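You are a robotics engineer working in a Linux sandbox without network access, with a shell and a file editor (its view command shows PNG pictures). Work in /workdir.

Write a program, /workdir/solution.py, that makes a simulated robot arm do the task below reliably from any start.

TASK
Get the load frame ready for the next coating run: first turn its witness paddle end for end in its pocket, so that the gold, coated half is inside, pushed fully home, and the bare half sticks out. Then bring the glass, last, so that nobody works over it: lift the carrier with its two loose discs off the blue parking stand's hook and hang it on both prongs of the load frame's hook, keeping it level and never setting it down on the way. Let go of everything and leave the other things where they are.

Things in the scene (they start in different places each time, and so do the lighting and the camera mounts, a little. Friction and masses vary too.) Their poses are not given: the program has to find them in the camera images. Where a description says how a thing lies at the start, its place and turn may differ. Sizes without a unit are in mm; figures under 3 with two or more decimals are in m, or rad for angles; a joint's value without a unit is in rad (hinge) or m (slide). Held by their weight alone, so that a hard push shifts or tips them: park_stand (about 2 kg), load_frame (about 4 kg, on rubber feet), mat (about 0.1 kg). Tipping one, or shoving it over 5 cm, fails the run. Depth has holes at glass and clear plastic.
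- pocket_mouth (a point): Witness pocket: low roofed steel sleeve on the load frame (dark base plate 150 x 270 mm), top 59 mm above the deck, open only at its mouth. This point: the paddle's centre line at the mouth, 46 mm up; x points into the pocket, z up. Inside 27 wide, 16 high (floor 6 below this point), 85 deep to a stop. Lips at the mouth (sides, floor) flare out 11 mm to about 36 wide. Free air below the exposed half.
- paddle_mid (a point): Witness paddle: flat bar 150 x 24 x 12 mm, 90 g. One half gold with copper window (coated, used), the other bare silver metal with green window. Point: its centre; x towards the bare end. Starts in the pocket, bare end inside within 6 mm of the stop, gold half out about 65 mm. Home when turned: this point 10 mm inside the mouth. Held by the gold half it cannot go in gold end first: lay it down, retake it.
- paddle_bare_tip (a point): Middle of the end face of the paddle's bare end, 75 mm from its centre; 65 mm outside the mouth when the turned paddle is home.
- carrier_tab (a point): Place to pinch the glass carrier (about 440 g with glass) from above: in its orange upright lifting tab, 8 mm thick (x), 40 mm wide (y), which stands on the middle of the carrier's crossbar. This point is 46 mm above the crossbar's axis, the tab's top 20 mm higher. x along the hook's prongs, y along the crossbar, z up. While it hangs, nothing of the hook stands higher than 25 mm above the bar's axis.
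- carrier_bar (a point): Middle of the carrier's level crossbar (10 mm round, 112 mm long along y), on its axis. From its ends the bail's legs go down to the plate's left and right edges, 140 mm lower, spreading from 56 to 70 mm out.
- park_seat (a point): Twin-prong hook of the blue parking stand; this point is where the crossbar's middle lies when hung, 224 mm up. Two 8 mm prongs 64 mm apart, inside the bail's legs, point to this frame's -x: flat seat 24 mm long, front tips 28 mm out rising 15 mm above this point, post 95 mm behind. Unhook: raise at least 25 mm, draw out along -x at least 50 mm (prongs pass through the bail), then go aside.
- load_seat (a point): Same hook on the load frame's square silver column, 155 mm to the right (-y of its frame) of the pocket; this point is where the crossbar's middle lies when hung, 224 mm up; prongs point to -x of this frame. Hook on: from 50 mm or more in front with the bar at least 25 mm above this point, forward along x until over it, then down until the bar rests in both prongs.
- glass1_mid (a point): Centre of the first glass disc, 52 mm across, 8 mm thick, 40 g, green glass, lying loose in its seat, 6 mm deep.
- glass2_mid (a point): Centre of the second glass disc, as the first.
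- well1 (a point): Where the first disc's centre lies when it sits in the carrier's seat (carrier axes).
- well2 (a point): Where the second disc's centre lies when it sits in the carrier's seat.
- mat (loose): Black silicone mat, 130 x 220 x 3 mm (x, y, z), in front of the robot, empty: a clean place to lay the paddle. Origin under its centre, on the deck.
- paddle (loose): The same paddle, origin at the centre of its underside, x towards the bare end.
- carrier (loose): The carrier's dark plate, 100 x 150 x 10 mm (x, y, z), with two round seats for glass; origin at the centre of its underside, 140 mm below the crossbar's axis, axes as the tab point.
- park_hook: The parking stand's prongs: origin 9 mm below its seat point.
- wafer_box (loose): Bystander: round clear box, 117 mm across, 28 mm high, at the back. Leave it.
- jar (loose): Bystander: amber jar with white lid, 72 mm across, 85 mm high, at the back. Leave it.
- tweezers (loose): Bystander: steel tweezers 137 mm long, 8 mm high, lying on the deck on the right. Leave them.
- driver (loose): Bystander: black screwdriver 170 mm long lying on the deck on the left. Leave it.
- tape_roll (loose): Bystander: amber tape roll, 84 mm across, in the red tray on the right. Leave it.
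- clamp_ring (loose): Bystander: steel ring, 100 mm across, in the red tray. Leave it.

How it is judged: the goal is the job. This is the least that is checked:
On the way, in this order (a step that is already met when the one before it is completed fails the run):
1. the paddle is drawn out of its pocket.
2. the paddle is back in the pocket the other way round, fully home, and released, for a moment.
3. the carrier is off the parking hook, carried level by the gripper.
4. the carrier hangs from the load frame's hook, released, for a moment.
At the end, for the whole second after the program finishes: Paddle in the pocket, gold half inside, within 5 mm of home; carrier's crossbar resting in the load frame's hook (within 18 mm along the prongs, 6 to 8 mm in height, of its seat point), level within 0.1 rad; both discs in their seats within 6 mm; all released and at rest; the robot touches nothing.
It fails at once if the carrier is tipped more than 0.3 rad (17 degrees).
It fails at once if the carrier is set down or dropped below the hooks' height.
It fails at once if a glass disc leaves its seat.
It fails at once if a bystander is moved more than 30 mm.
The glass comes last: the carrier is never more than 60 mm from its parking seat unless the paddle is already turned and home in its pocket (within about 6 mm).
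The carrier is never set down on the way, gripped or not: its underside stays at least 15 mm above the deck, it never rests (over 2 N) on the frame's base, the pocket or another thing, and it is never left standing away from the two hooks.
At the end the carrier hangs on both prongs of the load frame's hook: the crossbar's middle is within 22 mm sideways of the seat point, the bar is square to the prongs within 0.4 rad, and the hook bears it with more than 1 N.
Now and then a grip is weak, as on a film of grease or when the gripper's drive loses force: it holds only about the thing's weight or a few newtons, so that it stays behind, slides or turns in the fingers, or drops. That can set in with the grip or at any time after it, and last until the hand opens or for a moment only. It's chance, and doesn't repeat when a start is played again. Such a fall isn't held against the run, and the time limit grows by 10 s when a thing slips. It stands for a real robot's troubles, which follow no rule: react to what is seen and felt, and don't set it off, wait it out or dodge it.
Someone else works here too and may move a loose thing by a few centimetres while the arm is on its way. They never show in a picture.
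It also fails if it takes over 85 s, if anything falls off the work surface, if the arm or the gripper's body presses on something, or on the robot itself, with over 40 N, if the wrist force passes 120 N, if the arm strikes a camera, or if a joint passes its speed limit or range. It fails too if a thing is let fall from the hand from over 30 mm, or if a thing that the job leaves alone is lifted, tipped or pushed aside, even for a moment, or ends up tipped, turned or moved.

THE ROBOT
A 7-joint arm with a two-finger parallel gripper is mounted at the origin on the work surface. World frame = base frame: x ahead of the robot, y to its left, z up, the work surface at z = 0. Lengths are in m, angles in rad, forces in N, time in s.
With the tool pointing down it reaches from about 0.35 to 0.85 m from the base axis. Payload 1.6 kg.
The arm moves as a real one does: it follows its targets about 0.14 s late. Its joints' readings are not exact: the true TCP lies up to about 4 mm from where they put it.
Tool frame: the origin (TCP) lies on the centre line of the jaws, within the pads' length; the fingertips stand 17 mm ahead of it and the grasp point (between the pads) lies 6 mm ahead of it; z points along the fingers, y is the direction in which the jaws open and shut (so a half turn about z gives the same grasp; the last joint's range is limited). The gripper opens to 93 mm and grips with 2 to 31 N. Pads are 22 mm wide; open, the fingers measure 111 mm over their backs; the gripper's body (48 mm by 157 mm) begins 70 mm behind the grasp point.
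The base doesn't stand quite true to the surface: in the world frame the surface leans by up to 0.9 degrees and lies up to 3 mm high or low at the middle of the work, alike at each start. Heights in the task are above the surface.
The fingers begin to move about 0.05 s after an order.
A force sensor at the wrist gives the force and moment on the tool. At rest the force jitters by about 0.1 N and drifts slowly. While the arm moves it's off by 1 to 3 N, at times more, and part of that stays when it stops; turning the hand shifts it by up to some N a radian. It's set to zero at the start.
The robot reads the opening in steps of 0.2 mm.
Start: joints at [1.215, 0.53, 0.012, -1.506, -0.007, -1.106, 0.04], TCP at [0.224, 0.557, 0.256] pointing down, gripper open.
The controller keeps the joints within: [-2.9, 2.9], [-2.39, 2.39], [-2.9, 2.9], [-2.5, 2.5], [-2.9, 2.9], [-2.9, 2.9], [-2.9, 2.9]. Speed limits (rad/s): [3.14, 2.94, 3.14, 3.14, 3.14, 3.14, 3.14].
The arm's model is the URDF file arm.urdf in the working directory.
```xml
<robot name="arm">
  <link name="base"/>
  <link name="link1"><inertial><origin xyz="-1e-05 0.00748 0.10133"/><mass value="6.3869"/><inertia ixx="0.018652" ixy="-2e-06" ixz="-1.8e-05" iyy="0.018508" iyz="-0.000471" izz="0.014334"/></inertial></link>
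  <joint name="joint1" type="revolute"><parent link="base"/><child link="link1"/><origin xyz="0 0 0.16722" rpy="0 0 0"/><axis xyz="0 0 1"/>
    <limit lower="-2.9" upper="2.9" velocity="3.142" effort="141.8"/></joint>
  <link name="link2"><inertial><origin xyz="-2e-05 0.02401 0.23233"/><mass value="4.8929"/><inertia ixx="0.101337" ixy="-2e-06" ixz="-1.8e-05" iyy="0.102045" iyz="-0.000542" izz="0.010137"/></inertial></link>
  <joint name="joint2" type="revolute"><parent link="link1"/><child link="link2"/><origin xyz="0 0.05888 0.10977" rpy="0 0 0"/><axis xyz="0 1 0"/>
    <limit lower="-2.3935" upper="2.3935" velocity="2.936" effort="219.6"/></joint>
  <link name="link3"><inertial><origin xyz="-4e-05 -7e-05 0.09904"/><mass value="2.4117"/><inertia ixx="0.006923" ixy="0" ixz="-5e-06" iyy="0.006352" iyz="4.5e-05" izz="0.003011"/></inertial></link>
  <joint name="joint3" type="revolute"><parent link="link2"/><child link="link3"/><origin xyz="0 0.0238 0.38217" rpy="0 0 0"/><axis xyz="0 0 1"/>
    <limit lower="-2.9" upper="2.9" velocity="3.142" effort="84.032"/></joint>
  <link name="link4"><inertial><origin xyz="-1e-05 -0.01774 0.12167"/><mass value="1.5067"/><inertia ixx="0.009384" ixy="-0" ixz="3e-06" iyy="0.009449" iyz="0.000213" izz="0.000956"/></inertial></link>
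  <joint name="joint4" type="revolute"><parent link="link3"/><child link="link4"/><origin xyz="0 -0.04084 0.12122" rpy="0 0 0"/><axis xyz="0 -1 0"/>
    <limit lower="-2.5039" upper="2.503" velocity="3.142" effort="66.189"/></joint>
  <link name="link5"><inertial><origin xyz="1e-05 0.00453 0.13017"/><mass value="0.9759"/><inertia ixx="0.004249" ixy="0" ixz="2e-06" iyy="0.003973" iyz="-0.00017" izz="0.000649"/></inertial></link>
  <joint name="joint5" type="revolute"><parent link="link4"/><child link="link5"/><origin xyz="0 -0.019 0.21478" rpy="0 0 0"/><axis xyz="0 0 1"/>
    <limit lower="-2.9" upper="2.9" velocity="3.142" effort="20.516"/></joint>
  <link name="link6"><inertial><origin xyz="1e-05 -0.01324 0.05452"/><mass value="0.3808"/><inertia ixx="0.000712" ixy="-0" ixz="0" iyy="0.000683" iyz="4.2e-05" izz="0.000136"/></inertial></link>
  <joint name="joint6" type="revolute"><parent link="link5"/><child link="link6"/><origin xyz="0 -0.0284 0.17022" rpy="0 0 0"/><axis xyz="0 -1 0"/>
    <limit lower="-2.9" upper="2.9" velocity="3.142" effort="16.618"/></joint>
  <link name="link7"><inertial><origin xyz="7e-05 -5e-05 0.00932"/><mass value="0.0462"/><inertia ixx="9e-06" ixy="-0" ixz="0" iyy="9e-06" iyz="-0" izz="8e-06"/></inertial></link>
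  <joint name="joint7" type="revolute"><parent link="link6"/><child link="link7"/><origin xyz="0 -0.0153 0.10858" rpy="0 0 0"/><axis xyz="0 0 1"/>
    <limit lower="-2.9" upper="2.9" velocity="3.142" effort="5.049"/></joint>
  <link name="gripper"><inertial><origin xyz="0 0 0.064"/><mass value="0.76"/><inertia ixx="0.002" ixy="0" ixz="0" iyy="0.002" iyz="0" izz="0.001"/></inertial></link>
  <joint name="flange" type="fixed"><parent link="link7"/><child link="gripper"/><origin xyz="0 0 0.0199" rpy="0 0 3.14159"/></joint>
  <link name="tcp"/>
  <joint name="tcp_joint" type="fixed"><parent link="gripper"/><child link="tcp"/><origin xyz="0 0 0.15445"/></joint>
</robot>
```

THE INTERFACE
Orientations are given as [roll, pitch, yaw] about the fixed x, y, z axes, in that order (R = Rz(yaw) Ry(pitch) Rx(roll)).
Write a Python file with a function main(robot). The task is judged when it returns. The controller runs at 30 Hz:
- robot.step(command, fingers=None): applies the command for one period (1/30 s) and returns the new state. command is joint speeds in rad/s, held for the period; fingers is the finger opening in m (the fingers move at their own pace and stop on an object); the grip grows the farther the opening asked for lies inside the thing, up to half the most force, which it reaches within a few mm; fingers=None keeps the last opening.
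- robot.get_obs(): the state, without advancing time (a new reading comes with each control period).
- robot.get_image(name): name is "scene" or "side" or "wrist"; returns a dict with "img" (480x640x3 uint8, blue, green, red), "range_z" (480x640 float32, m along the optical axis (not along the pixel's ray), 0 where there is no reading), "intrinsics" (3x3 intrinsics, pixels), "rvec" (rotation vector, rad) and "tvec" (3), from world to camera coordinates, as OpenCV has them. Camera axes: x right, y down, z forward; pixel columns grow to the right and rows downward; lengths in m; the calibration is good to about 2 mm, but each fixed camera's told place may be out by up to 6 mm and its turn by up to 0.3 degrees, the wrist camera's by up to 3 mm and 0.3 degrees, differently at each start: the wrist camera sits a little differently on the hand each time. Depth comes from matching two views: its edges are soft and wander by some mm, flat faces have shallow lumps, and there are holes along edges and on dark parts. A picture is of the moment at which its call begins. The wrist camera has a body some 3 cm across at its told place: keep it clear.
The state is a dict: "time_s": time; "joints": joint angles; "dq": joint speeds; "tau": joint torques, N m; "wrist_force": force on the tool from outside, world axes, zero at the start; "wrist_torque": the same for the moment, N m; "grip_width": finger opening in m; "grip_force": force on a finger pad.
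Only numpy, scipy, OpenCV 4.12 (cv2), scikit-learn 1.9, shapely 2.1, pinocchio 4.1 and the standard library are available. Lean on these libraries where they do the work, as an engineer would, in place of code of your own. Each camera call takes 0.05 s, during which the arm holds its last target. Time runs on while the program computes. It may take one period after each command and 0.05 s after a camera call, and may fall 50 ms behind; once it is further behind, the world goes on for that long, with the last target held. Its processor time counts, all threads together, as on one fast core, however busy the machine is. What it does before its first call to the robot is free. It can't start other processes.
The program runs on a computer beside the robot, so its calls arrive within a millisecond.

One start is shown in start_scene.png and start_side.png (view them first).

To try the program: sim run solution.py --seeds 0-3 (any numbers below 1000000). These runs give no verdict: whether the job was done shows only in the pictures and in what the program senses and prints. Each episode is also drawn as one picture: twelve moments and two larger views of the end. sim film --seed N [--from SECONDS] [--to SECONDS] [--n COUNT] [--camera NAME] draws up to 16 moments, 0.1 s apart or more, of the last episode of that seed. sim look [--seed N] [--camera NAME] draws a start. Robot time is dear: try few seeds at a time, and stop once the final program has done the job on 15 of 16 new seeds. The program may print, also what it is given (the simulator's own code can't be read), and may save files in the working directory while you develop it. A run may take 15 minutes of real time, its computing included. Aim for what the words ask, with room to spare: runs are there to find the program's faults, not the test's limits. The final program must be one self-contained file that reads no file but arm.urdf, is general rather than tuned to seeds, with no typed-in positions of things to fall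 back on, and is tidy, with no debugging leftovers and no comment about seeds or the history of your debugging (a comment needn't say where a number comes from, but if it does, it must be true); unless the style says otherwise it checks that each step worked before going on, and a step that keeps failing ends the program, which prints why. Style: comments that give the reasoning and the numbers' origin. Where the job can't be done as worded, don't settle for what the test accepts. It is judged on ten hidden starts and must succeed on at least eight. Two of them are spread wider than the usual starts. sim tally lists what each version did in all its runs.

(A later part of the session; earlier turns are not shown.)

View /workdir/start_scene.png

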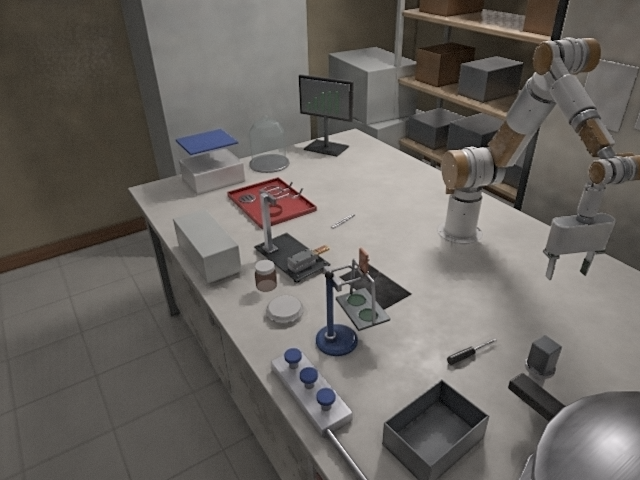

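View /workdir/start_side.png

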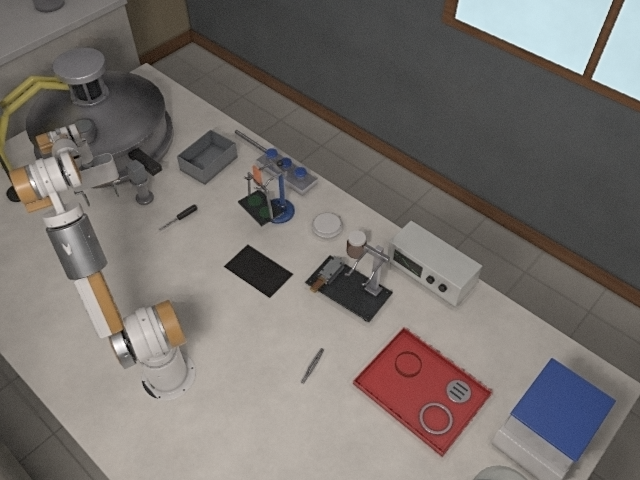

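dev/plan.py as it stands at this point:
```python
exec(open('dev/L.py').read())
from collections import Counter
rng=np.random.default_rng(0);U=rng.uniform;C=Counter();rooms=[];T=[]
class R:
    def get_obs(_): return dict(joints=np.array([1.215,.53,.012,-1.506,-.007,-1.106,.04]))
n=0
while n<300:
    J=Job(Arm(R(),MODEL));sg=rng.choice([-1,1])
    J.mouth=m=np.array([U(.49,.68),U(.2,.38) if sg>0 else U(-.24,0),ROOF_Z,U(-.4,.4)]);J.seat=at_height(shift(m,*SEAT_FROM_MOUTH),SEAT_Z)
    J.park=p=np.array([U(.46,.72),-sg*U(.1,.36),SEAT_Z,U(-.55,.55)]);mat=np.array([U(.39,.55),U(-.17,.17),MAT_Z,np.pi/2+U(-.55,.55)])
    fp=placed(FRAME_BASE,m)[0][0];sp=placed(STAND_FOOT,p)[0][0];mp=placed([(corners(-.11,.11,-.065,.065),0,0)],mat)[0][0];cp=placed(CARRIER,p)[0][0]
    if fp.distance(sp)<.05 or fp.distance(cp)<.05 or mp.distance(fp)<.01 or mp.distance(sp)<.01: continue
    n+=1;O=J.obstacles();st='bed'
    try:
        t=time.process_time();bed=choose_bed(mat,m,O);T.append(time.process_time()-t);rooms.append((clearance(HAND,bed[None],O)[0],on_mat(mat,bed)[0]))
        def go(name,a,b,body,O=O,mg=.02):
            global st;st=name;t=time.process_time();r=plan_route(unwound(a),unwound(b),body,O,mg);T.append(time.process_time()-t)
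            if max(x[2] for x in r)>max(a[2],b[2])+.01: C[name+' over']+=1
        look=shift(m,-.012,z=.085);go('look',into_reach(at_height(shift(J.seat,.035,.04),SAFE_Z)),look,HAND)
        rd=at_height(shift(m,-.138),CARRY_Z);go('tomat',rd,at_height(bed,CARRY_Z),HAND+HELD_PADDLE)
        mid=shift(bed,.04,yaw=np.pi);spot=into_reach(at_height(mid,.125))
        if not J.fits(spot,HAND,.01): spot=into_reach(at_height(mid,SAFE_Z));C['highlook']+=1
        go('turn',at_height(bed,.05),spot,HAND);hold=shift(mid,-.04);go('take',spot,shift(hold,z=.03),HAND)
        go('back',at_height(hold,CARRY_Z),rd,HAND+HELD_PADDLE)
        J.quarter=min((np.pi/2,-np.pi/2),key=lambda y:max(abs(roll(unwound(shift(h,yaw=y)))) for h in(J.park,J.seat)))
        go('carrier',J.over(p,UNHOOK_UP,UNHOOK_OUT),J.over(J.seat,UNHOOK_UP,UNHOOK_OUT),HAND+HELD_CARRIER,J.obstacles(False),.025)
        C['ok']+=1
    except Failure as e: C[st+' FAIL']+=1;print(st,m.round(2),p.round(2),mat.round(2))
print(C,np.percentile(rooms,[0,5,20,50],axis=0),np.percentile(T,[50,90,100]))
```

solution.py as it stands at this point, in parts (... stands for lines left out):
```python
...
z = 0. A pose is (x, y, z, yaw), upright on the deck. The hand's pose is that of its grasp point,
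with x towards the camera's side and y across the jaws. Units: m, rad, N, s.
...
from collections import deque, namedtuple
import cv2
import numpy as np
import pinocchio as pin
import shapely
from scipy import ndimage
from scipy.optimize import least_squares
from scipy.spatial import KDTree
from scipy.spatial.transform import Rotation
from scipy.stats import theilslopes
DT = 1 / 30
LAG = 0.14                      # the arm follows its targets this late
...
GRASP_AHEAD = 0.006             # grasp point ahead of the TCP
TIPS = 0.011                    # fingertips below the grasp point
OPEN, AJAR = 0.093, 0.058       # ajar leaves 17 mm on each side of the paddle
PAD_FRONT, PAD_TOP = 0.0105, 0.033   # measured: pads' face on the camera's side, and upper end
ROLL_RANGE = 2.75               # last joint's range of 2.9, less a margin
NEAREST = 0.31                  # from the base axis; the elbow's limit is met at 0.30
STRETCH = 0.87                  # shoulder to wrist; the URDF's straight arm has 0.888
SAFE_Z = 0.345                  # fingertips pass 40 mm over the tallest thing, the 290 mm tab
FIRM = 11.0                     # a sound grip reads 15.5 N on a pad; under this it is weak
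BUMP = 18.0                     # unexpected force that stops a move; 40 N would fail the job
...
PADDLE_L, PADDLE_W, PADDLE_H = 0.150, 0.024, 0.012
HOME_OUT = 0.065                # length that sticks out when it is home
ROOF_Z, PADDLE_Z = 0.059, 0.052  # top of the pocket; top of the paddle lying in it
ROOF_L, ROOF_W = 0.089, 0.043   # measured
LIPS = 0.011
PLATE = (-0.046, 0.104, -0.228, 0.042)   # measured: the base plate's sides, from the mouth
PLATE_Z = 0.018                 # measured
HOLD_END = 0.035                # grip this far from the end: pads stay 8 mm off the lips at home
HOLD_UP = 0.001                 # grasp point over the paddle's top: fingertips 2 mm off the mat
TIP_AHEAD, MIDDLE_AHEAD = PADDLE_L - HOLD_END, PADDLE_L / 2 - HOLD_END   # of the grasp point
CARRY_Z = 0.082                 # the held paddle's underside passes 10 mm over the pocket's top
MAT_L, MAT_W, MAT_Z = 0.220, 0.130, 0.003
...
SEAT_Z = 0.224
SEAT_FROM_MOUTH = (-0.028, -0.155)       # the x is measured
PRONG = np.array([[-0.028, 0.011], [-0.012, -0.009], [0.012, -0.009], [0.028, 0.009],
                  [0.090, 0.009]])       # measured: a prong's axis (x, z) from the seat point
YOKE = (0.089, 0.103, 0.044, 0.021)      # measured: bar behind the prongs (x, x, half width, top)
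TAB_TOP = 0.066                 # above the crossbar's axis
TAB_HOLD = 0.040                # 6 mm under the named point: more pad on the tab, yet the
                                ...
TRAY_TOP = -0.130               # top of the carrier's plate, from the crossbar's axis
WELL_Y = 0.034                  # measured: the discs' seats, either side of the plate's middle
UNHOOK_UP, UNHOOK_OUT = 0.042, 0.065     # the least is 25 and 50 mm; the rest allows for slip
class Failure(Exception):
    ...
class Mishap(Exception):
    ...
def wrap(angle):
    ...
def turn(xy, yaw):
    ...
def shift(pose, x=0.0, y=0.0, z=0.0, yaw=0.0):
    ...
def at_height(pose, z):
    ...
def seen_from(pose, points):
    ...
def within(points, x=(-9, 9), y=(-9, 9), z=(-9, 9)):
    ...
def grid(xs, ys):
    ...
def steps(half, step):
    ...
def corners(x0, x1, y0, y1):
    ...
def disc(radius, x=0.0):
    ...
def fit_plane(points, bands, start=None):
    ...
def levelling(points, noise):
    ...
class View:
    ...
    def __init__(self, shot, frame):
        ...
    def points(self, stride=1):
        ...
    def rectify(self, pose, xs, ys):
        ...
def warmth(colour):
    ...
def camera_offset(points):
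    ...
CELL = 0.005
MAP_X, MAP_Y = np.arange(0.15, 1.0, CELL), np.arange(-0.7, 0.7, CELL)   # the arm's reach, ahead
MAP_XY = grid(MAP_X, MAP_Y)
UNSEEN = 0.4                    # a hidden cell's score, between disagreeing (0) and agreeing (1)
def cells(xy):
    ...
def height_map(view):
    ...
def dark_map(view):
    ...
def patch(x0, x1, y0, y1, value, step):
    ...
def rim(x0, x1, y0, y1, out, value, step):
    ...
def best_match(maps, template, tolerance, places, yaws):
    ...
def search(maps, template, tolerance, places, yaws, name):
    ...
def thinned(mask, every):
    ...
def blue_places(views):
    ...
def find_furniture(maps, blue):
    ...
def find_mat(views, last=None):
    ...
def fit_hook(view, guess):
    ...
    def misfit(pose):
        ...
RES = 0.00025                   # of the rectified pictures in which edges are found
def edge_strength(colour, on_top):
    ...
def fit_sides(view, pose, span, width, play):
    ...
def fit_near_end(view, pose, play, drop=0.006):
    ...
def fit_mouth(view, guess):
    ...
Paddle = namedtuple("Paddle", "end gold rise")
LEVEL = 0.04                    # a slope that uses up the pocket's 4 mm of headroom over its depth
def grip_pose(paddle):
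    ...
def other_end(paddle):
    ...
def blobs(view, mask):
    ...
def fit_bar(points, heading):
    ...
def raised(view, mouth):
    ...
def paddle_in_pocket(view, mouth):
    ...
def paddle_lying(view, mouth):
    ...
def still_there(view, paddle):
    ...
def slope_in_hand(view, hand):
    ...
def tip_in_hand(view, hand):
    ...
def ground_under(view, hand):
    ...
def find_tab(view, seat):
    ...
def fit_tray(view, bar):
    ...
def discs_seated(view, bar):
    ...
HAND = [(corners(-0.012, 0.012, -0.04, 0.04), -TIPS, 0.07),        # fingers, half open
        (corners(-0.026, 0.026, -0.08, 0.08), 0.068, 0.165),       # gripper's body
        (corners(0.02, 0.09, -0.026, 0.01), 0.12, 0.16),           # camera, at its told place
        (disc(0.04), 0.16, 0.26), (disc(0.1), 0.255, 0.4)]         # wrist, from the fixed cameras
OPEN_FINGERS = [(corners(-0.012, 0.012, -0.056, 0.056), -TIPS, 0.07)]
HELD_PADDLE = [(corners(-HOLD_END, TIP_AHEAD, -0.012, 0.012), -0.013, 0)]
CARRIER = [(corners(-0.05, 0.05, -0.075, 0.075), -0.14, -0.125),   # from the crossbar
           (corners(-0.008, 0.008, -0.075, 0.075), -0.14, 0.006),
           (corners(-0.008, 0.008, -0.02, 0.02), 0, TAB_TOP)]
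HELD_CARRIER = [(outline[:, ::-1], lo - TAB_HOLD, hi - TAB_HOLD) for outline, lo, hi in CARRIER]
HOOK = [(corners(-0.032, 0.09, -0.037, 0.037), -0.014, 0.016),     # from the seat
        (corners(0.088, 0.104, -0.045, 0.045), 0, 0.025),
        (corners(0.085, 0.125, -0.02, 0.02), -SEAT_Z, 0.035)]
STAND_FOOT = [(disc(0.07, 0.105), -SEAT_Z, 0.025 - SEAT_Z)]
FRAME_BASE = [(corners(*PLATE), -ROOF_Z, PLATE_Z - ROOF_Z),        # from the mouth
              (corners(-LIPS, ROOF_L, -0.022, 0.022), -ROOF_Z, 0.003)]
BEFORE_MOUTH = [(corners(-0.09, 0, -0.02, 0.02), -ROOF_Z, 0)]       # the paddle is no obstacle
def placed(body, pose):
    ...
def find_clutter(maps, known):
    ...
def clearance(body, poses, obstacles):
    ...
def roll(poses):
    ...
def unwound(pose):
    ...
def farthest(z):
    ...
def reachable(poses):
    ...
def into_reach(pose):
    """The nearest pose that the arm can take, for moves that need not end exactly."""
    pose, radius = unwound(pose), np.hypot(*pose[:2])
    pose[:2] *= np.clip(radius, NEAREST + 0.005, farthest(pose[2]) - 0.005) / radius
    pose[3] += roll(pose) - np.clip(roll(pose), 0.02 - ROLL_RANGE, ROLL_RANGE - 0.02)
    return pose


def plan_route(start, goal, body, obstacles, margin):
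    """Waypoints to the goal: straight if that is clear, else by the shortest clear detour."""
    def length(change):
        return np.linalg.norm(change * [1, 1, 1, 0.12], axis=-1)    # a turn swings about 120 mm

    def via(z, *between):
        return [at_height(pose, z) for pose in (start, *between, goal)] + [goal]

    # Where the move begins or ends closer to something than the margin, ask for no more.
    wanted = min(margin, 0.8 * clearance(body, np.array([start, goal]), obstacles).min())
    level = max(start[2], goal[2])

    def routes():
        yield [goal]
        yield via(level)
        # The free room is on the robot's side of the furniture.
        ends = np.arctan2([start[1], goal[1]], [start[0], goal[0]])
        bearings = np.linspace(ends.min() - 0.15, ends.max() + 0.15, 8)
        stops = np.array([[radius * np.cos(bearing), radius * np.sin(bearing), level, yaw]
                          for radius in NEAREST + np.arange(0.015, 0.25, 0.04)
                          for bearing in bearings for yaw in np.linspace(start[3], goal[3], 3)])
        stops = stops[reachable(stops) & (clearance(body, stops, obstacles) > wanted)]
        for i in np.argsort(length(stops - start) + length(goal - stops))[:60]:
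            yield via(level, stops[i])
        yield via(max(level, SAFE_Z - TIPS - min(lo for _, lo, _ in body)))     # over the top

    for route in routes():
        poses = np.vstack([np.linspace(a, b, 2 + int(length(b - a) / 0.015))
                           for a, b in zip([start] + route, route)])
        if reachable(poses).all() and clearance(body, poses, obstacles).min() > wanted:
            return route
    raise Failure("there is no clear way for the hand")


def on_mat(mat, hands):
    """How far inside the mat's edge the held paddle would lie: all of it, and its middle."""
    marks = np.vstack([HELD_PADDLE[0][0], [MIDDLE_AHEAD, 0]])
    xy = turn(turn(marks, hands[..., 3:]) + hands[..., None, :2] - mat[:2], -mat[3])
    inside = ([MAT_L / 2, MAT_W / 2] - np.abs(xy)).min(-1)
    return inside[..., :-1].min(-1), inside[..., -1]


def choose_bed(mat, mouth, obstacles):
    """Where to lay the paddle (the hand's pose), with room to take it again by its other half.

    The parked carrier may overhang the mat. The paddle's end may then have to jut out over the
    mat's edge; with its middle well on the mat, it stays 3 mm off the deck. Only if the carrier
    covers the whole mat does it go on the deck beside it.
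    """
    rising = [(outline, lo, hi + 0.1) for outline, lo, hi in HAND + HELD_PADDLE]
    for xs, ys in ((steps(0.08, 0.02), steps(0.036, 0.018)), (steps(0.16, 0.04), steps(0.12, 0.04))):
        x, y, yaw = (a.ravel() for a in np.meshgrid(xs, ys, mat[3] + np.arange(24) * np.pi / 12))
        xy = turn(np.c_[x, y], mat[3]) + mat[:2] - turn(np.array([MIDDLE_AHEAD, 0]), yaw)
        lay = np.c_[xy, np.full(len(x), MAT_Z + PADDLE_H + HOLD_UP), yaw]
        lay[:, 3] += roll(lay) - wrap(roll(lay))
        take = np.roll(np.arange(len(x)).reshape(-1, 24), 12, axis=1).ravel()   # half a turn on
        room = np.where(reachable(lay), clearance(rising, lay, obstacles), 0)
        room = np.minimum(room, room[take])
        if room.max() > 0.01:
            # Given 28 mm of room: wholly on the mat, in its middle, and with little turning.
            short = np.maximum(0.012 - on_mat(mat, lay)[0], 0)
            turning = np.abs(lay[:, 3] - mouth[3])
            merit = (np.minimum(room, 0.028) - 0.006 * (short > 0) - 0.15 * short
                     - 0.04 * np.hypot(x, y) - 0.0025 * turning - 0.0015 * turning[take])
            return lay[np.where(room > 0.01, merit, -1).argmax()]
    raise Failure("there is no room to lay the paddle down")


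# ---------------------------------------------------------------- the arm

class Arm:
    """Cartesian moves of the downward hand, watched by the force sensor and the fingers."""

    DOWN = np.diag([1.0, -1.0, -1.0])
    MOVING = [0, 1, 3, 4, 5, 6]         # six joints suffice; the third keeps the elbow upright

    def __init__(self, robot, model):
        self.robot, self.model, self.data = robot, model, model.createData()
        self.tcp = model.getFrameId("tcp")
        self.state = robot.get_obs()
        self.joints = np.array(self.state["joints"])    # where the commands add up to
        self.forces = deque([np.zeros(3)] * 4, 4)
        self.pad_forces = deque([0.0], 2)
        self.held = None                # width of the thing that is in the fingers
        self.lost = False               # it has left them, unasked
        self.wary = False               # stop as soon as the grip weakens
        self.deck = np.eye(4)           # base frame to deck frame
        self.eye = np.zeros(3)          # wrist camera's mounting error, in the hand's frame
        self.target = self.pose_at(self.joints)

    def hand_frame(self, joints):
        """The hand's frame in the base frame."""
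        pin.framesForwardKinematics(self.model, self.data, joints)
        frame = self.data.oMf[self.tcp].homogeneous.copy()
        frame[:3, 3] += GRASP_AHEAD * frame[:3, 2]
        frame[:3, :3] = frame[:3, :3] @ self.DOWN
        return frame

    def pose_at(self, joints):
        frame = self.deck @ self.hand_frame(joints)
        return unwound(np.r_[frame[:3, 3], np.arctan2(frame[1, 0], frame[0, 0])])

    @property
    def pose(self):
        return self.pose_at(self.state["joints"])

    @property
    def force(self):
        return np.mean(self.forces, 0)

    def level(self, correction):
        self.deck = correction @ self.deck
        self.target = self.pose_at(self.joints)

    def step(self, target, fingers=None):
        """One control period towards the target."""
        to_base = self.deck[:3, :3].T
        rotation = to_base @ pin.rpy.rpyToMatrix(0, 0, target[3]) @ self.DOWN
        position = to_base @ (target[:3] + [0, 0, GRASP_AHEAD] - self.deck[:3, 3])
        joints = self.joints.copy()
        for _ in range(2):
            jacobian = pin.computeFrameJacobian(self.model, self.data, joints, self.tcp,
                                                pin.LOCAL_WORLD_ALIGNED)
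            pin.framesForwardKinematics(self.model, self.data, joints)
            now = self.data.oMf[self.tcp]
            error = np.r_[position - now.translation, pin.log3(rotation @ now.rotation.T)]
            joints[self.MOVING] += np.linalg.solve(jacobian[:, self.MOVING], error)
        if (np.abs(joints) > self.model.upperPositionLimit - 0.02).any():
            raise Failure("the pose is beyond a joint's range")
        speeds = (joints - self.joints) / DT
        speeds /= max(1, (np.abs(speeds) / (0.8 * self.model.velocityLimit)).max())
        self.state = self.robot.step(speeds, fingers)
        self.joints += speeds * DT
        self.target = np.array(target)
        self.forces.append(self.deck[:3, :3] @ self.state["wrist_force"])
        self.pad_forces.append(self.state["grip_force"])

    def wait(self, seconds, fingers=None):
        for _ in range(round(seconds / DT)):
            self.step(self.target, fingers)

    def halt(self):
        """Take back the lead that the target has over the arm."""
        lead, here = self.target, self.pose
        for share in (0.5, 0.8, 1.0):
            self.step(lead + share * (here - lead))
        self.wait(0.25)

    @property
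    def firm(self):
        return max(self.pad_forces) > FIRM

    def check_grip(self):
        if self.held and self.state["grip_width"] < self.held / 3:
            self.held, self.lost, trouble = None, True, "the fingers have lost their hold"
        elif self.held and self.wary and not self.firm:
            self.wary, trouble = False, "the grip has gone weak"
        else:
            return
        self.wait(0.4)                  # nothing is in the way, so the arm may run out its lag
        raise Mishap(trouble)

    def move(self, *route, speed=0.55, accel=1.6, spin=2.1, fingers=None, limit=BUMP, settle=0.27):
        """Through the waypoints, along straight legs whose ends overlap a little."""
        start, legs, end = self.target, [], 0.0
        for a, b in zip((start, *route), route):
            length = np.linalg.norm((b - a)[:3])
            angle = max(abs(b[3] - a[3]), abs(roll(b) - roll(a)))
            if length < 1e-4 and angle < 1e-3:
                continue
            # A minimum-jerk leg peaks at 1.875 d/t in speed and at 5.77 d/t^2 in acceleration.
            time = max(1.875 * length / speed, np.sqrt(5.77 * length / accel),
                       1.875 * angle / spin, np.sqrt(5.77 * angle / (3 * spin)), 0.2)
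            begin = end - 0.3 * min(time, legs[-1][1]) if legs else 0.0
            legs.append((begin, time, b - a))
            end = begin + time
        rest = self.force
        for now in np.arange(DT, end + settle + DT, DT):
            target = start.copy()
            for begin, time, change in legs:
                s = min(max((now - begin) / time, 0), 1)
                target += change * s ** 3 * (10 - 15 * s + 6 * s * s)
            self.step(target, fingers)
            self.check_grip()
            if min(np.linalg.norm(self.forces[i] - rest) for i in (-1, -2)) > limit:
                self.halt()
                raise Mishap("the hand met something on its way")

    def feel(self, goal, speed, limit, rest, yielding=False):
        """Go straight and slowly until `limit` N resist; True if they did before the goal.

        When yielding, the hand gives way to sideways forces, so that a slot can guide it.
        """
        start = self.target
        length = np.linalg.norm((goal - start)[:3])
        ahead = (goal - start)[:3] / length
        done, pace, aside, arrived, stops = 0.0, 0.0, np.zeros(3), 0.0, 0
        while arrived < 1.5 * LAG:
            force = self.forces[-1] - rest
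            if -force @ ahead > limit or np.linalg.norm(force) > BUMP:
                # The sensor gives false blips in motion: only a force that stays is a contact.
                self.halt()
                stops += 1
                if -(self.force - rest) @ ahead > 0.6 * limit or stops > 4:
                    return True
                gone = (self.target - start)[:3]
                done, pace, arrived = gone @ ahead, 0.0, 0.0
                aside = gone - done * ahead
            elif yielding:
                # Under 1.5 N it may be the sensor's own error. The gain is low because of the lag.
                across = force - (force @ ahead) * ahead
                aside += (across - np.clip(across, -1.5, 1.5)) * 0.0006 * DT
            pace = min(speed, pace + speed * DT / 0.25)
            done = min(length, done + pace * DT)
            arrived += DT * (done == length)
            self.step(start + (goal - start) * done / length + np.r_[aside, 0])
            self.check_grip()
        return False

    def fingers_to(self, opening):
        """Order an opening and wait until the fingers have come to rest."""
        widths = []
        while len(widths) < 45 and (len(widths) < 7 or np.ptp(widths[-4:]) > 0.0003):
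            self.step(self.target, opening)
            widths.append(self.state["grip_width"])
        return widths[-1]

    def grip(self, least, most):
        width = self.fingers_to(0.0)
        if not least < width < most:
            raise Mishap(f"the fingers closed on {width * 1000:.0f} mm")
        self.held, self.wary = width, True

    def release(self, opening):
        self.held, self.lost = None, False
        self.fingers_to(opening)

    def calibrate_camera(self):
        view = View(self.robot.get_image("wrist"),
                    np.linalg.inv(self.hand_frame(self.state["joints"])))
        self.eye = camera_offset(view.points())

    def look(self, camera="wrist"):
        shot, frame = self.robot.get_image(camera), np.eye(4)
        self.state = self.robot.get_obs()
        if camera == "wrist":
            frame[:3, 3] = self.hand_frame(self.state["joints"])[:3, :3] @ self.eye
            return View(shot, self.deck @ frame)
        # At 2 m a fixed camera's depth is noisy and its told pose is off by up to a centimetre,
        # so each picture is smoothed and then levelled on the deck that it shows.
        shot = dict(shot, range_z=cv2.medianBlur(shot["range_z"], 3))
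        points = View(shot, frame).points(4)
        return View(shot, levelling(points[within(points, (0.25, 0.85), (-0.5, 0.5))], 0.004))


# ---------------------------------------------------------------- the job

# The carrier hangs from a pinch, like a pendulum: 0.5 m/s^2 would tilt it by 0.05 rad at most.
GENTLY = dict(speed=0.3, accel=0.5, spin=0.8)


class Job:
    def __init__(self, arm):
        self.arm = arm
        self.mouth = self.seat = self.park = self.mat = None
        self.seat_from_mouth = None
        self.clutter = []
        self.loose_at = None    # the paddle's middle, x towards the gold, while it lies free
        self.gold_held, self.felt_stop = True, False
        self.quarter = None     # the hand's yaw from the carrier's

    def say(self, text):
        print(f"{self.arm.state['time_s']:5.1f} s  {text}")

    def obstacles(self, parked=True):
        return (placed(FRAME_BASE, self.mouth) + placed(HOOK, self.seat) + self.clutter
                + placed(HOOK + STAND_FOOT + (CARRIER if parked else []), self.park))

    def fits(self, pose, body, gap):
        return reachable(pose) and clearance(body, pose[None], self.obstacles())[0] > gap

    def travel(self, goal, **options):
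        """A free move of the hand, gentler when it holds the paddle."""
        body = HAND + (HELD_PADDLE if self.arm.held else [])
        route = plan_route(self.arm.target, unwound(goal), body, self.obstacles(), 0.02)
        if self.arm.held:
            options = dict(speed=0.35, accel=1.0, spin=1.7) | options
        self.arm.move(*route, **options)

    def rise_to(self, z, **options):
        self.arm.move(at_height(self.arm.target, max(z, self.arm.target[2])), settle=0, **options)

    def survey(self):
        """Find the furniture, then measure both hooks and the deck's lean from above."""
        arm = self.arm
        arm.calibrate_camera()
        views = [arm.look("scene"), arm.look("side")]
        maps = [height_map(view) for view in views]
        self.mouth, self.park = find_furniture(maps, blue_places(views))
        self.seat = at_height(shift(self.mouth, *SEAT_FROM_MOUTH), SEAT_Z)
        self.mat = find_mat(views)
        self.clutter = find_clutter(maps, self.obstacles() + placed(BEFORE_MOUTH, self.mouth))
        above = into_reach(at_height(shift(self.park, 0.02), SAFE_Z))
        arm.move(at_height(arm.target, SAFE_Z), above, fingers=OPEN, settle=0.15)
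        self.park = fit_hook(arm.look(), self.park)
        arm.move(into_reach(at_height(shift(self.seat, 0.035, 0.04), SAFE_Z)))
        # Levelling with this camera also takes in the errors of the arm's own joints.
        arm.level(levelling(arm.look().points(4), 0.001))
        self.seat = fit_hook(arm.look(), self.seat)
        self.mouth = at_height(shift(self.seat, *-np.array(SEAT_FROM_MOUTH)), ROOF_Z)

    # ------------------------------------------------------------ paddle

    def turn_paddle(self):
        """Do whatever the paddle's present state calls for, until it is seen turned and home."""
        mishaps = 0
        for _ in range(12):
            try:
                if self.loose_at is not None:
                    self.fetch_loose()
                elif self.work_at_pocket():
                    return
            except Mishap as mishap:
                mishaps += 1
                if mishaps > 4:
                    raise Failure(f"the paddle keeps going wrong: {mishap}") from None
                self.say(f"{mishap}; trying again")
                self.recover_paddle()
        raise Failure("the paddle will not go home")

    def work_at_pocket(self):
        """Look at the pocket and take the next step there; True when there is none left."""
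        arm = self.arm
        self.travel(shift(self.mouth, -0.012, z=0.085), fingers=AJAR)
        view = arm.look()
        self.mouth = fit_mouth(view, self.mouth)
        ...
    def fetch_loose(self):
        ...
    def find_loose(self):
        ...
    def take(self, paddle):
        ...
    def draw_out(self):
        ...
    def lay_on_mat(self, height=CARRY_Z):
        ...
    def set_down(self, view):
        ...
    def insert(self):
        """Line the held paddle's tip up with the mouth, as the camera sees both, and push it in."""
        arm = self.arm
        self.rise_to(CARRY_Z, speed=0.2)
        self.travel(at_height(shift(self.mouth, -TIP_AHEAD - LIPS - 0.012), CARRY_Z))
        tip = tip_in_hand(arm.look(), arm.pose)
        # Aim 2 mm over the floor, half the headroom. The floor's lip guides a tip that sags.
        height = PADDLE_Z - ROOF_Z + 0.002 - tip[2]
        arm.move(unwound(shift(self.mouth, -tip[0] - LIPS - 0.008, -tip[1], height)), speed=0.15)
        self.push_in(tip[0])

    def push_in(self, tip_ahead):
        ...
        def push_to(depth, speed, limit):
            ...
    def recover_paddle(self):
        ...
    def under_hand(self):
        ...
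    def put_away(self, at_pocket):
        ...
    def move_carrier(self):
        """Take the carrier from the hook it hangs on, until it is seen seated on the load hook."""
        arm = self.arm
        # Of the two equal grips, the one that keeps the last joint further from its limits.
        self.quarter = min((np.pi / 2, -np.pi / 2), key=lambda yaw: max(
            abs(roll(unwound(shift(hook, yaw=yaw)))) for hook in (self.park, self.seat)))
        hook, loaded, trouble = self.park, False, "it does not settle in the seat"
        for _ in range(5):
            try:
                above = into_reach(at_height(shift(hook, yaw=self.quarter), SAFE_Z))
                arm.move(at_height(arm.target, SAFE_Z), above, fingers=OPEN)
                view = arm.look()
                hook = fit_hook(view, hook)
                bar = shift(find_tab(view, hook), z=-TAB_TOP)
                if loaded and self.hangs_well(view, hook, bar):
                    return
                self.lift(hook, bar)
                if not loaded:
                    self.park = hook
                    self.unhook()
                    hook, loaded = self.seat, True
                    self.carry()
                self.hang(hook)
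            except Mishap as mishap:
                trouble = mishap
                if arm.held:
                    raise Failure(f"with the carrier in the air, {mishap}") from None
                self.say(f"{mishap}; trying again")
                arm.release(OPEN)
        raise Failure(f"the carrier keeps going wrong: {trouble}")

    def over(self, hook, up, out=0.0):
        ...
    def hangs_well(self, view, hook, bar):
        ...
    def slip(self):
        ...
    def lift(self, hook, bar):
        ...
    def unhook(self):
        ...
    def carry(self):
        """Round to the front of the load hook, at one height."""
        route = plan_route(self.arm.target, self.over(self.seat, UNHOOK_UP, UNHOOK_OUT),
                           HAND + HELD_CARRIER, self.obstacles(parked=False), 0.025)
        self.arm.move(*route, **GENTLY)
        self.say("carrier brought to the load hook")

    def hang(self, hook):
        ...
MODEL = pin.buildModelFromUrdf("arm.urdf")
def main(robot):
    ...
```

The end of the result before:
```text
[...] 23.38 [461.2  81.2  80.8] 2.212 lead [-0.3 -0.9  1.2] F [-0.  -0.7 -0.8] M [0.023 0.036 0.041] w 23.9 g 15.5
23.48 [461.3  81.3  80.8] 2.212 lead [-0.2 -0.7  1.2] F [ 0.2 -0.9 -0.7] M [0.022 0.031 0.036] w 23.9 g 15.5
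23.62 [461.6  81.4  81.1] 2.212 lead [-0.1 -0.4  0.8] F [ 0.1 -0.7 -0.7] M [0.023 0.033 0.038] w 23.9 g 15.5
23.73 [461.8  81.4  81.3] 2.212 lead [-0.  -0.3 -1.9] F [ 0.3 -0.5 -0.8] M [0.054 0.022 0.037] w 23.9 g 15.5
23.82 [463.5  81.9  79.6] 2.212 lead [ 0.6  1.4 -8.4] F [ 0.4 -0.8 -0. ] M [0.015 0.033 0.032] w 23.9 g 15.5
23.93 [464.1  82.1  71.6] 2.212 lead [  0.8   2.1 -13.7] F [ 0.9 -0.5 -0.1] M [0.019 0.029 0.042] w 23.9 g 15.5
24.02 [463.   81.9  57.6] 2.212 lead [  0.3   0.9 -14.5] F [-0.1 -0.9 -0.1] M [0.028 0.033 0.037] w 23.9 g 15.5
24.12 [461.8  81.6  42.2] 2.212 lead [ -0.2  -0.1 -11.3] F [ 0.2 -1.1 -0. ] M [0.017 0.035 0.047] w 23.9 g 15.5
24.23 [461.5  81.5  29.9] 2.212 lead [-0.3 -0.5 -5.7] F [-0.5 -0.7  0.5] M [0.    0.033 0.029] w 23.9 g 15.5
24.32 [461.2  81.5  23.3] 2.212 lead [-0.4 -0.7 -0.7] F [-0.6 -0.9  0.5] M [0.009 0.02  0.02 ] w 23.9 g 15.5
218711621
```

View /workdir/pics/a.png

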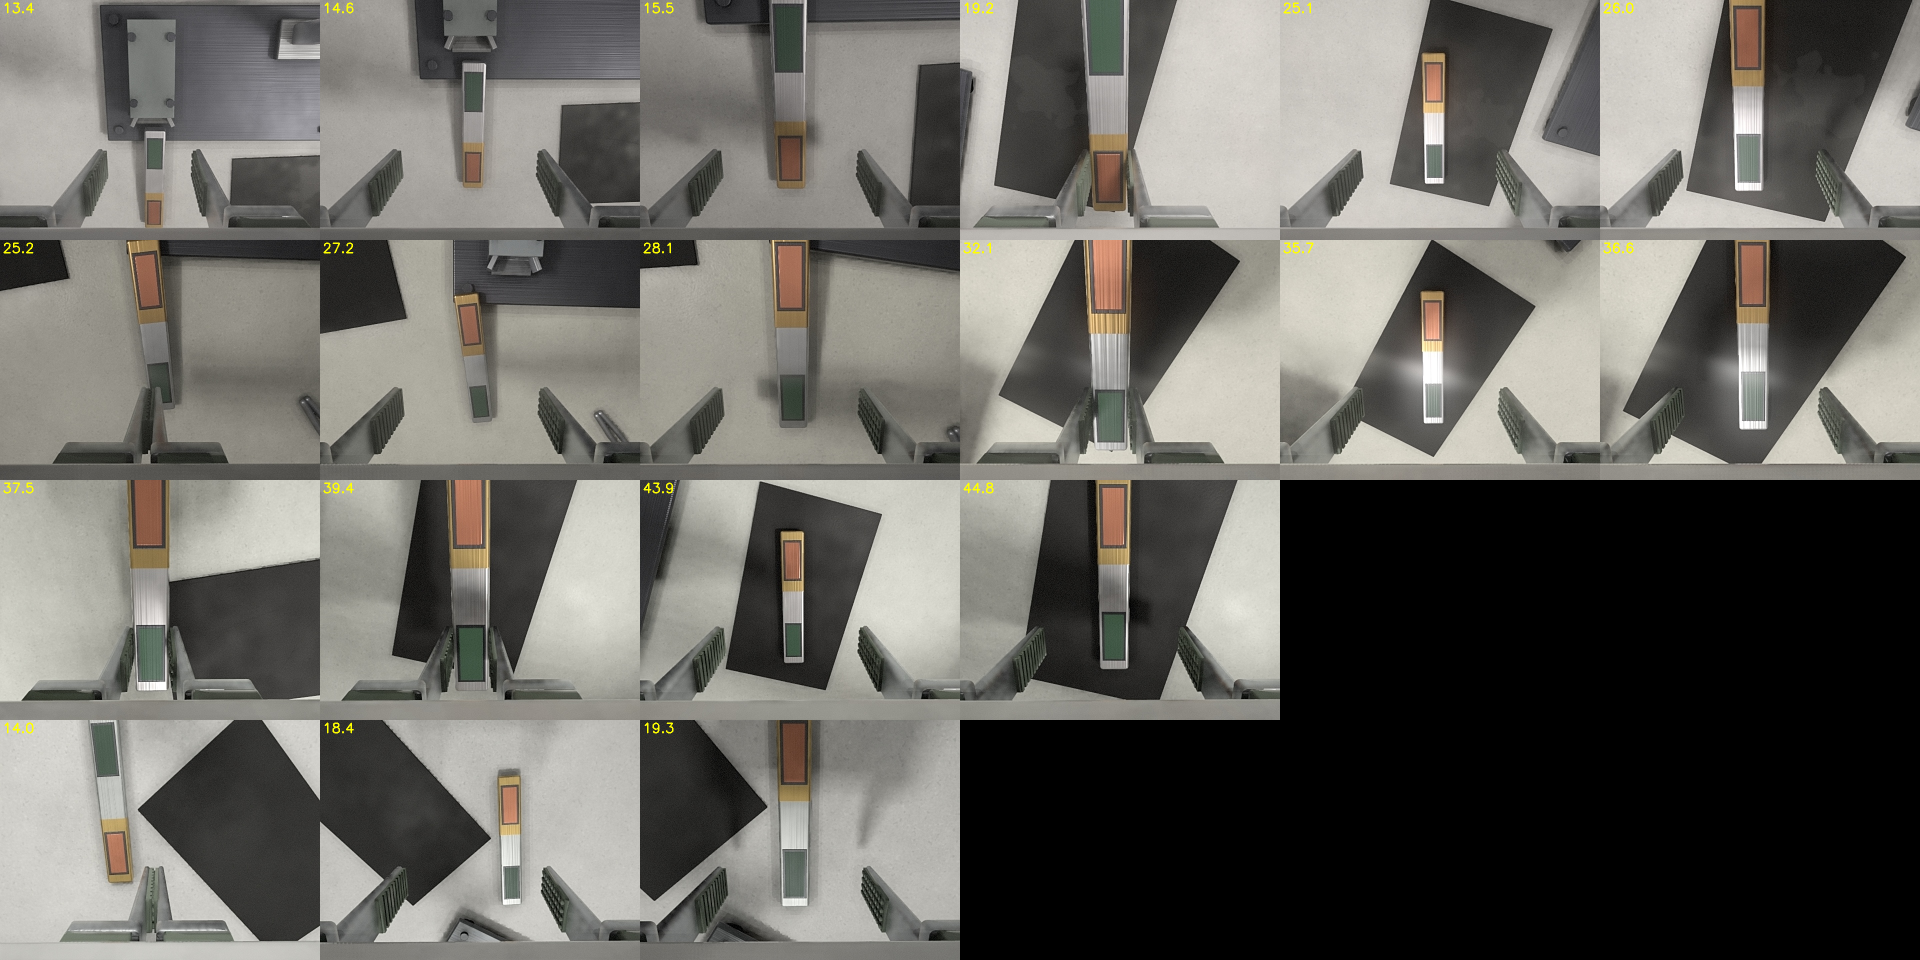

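```bash
cd /workdir; python3 - <<'E'
exec(open('dev/ed.py').read())
between("def plan_route","def on_mat",'''def plan_route(start, goal, body, obstacles, margin):
    """Waypoints to the goal: straight if that is clear, else by the shortest clear detour."""
    level = max(start[2], goal[2])
    end_gaps = clearance(body, np.array([start, goal]), obstacles)

    def length(change, up=1):
        return np.linalg.norm(change * [1, 1, up, 0.12], axis=-1)   # a turn swings about 120 mm

    def clear(poses, wanted):
        # Near an end that is itself closer to something than that, less has to do.
        for end, gap in zip((start, goal), end_gaps):
            wanted = np.minimum(wanted, 0.8 * gap + 0.2 * length(poses - end, up=0) - 1e-4)
        return reachable(poses) & (clearance(body, poses, obstacles) > wanted)

    def via(z, *between):
        return [at_height(pose, z) for pose in (start, *between, goal)] + [goal]

    def routes(wanted):
        yield [goal]
        yield via(level)
        # The free room is on the robot's side of the furniture.
        ends = np.arctan2([start[1], goal[1]], [start[0], goal[0]])
        bearings = np.linspace(ends.min() - 0.15, ends.max() + 0.15, 8)
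        stops = np.array([[radius * np.cos(bearing), radius * np.sin(bearing), level, yaw]
                          for radius in NEAREST + np.arange(0.015, 0.25, 0.04)
                          for bearing in bearings for yaw in np.linspace(start[3], goal[3], 3)])
        stops = stops[clear(stops, wanted)]
        for i in np.argsort(length(stops - start) + length(goal - stops))[:80]:
            yield via(level, stops[i])
        yield via(max(level, SAFE_Z - TIPS - min(lo for _, lo, _ in body)))     # over the top

    for wanted in (margin, margin / 2):
        for route in routes(wanted):
            poses = np.vstack([np.linspace(a, b, 2 + int(length(b - a) / 0.015))
                               for a, b in zip([start] + route, route)])
            if clear(poses, wanted).all():
                return route
    raise Failure("there is no clear way for the hand")


''')
between("    def obstacles(","    def fits",'''    def obstacles(self):
        return (placed(FRAME_BASE, self.mouth) + placed(HOOK, self.seat) + self.clutter
                + placed(HOOK + STAND_FOOT, self.park)
                + ([] if self.parked is None else placed(CARRIER, self.parked)))

''')
rep("        self.seat_from_mouth = None\n","        self.parked = None      # the carrier's crossbar, while it hangs on the stand\n        self.seat_from_mouth = None\n")
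between("    def survey(","    # ------------------------------------------------------------ paddle",'''    def survey(self):
        """Find the furniture, then measure both hooks and the deck's lean from above."""
        arm = self.arm
        arm.calibrate_camera()
        views = [arm.look("scene"), arm.look("side")]
        maps = [height_map(view) for view in views]
        self.mouth, self.park = find_furniture(maps, blue_places(views))
        self.seat = at_height(shift(self.mouth, *SEAT_FROM_MOUTH), SEAT_Z)
        self.parked = self.park
        self.mat = find_mat(views)
        self.clutter = find_clutter(maps, self.obstacles() + placed(BEFORE_MOUTH, self.mouth))

        def measure_stand():
            view = arm.look()
            self.park = fit_hook(view, self.park)
            self.parked = shift(find_tab(view, self.park), z=-TAB_TOP)

        def measure_frame():
            # Levelling with this camera also takes in the errors of the arm's own joints.
            arm.level(levelling(arm.look().points(4), 0.001))
            self.seat = fit_hook(arm.look(), self.seat)
            self.mouth = at_height(shift(self.seat, *-np.array(SEAT_FROM_MOUTH)), ROOF_Z)

        self.from_above(shift(self.park, 0.02), measure_stand)
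        self.from_above(shift(self.seat, 0.035, 0.04), measure_frame)

    def from_above(self, pose, measure):
        """Measure from over the pose; should glare or holes spoil that, from a little aside."""
        arm = self.arm
        for aside in (0, -0.03, 0.03):
            spot = into_reach(at_height(shift(pose, aside / 2, aside), SAFE_Z))
            arm.move(at_height(arm.target, SAFE_Z), spot, fingers=OPEN)
            try:
                return measure()
            except Mishap as mishap:
                trouble = mishap
        raise Failure(str(trouble))

''')
between("        hook, loaded, trouble =","                if loaded and self.hangs_well",'''        hook, loaded, trouble = self.park, False, "it does not settle in the seat"

        def measure():
            view = arm.look()
            seat = fit_hook(view, hook)
            return view, seat, shift(find_tab(view, seat), z=-TAB_TOP)

        for _ in range(5):
            try:
                view, hook, bar = self.from_above(shift(hook, yaw=self.quarter), measure)
''')
rep("                    hook, loaded = self.seat, True\n","                    hook, loaded, self.parked = self.seat, True, None\n")
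rep("self.obstacles(parked=False)","self.obstacles()")
rep('''        self.rise_to(CARRY_Z, speed=0.2)
        self.travel(at_height(shift(self.mouth, -TIP''','''        self.rise_to(CARRY_Z, speed=0.2)
        # Grease does not show in the pads' force; better to find out while over the mat.
        arm.wait(LAG)
        if abs(slope_in_hand(arm.look(), arm.pose)) > 2.5 * LEVEL:
            raise Mishap("the paddle has turned in the fingers")
        self.travel(at_height(shift(self.mouth, -TIP''')
save()
t=open('dev/plan.py').read().replace("n+=1;O=","n+=1;J.parked=p;O=").replace("        go('carrier'","        J.parked=None;go('carrier'").replace("obstacles(False)","obstacles()");open('dev/plan.py','w').write(t)
E
python3 dev/plan.py
cat > dev/margins.py <<'E'
exec(open('dev/L.py').read())
import solution as S
ls=S.least_squares;fr=[]
def spy(*a,**k):
    r=ls(*a,**k);fr.append(round(float(np.mean(abs(r.fun)<.002)),2));return r
S.least_squares=spy
for f in sorted(glob.glob('data/r_*'),key=os.path.getmtime)[-int(sys.argv[1]):]:
    D=load(f[7:-4]);out=[]
    for s in D['shots'][3:]:
        if s['name']!='wrist':continue
        v,h=view(s);w=D['shots'][-1]
        if h[2]>.34:
            hk=min((w['park'],w['seat']),key=lambda p:np.linalg.norm(p[:2]-h[:2]));fr.clear()
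            try: fit_hook(v,hk)
            except Mishap: pass
            out.append('H%s'%fr[1::2])
        elif abs(h[2]-.144)<.005:
            for p,c in blobs(v,raised(v,w['mouth'])):
                l=seen_from(w['mouth'],p)
                if within(l,(-.025,0),(-.008,.008),(-.018,0)).sum()>30: out.append('warm %.2f'%np.median(warmth(c[l[:,0]<-.015])))
        elif h[2]<.09 and s['obs']['grip_force']>1: out.append('s%.3f'%slope_in_hand(v,h))
    print(f[7:-4],*out)
E
python3 dev/margins.py 13
. dev/mk.sh
mk E "not J.gold_held and a.pose[2]>0.078 and abs(wrap(a.pose[3]-J.mouth[3]))<0.7" 0.02398 999
mk F "a.held<0.012" 0.00795 999 0
mk G "a.held<0.012 and J.parked is not None and seen_from(J.park,a.pose)[0]<-0.03" 0.0075 999 0
mk H "a.held<0.012 and J.parked is None and np.linalg.norm((a.pose-J.seat)[:2])<0.2" 0.0081 2 0
i=108; for k in E F G H; do sim run dev/f_$k.py --seeds $i; i=$((i+1)); done
```

```text
Counter({'ok': 300, 'back over': 9, 'tomat over': 4}) [[ 0.0163 -0.067 ]
 [ 0.0318 -0.021 ]
 [ 0.0441  0.0171]
 [ 0.06    0.0171]] [0.0107 0.1347 1.2591]
217432834 H[0.67] H[0.69] warm 0.24 s-0.034 s-0.033 s-0.036 s-0.036 warm -0.01 H[0.53] H[0.56] H[0.54]
217722447
217821101 H[0.67] H[0.67] warm 0.25 s-0.044 s-0.036 s-0.037 s-0.038 warm 0.01 H[0.56] H[0.55]
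217825766 H[0.69] H[0.69] warm 0.29 s-0.036 s-0.030 s-0.072 warm -0.01 H[0.55] H[0.56]
217845024 H[0.66] H[0.74] warm 0.26 s-0.035 s-0.036 s-0.041 warm 0.00 H[0.52] H[0.54]
218513043 H[0.54] H[0.68] H[0.72] warm 0.27 s-0.038 s-0.043 s-0.043 warm 0.00 H[0.54] H[0.51]
218518352 H[0.53] H[0.65] H[0.69] warm 0.22 s-0.039 s-0.031 s-0.041 warm 0.00 H[0.53] H[0.52]
218521061 H[0.26, 0.48, 0.48] H[0.68] H[0.71] warm 0.26 warm 0.27 s-0.035 s-0.035 s-0.045 warm -0.01 H[0.54] H[0.52]
218535339 H[0.53] H[0.71] H[0.71] warm 0.25 s-0.038 s-0.036 s-0.124 s-0.121 s-0.033 warm 0.01 H[0.57] H[0.51]
218665278 H[0.56] H[0.67] H[0.71] warm 0.22 s0.107 s-0.039 s-0.035 warm 0.00
218711621 H[0.53] H[0.67] H[0.71] warm 0.24 s-0.033 s-0.040 warm -0.01
218795978 H[0.54] H[0.67] H[0.71] warm 0.20 s-0.040 s-0.044 s0.077 s-0.050 s-0.051 warm 0.01
218888106 H[0.52] H[0.7] H[0.7] warm 0.24 s-0.031 s-0.045 s-0.220 s-0.043 s-0.027 s-0.039 s-0.046 warm -0.01
seed 108: ran (54.22 s, 0.28 s of it while the program computed)
  peaks (forces smoothed over 0.04 s; joint_speed as a share of its limit): {'wrist_N': 12.84, 'joint_speed': 0.68}
  printed:
     11.6 s  paddle drawn out
     17.3 s  paddle laid on the mat
       INJECT at 26.2667
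     26.8 s  the grip has gone weak; trying again
     33.9 s  paddle laid on the mat
     37.3 s  cannot see the paddle; trying again
     40.6 s  the paddle is not in the pocket; trying again
     52.9 s  paddle turned and home, 63.5 mm showing
     52.9 s  done
    data/r_219223390.pkl eye [1.0423 1.0023 1.7185]
seed 108 drawn, picture: /workdir/pics/film_37_108.png
1 run
seed 109: ran (55.14 s, 0.23 s of it while the program computed)
  peaks (forces smoothed over 0.04 s; joint_speed as a share of its limit): {'wrist_N': 9.0, 'joint_speed': 0.68}
  printed:
     10.4 s  paddle drawn out
     15.3 s  paddle laid on the mat
     31.8 s  paddle turned and home, 62.7 mm showing
       INJECT at 37.0833
     38.6 s  the grip has gone weak; trying again
     48.5 s  carrier brought to the load hook
     53.8 s  carrier hangs [ 3.9  1.9 -0.2] mm from the load seat, tilted 0.007 rad
     53.8 s  done
    data/r_219376040.pkl eye [-2.2672  4.1421 -0.8449]
seed 109 drawn, picture: /workdir/pics/film_38_109.png
1 run
seed 110: ran (57.09 s, 0.38 s of it while the program computed)
  peaks (forces smoothed over 0.04 s; joint_speed as a share of its limit): {'wrist_N': 11.8, 'joint_speed': 0.66}
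  printed:
     12.5 s  paddle drawn out
     18.3 s  paddle laid on the mat
     24.9 s  the grip has gone weak; trying again
     25.4 s  the fingers have lost their hold
     40.2 s  paddle turned and home, 62.6 mm showing
       INJECT at 47.2
     50.6 s  carrier brought to the load hook
     55.7 s  carrier hangs [ 2.3 -2.1 -0. ] mm from the load seat, tilted 0.002 rad
     55.7 s  done
    data/r_219597093.pkl eye [ 0.6977  1.3995 -1.1455]
seed 110 drawn, picture: /workdir/pics/film_39_110.png
1 run
seed 111: ran (66.27 s, 0.15 s of it while the program computed)
  peaks (forces smoothed over 0.04 s; joint_speed as a share of its limit): {'wrist_N': 10.68, 'joint_speed': 0.66}
  printed:
     12.1 s  paddle drawn out
     17.4 s  paddle laid on the mat
     23.9 s  the grip has gone weak; trying again
     27.2 s  paddle set down on the spot
     31.4 s  the grip has gone weak; trying again
     34.6 s  paddle set down on the spot
     49.0 s  paddle turned and home, 63.6 mm showing
       INJECT at 58.15
     59.7 s  carrier brought to the load hook
     64.9 s  carrier hangs [ 3.6  2.6 -0.3] mm from the load seat, tilted 0.003 rad
     64.9 s  done
    data/r_219814478.pkl eye [-0.0166  1.8962 -0.2428]
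seed 111 drawn, picture: /workdir/pics/film_40_111.png
1 run
```

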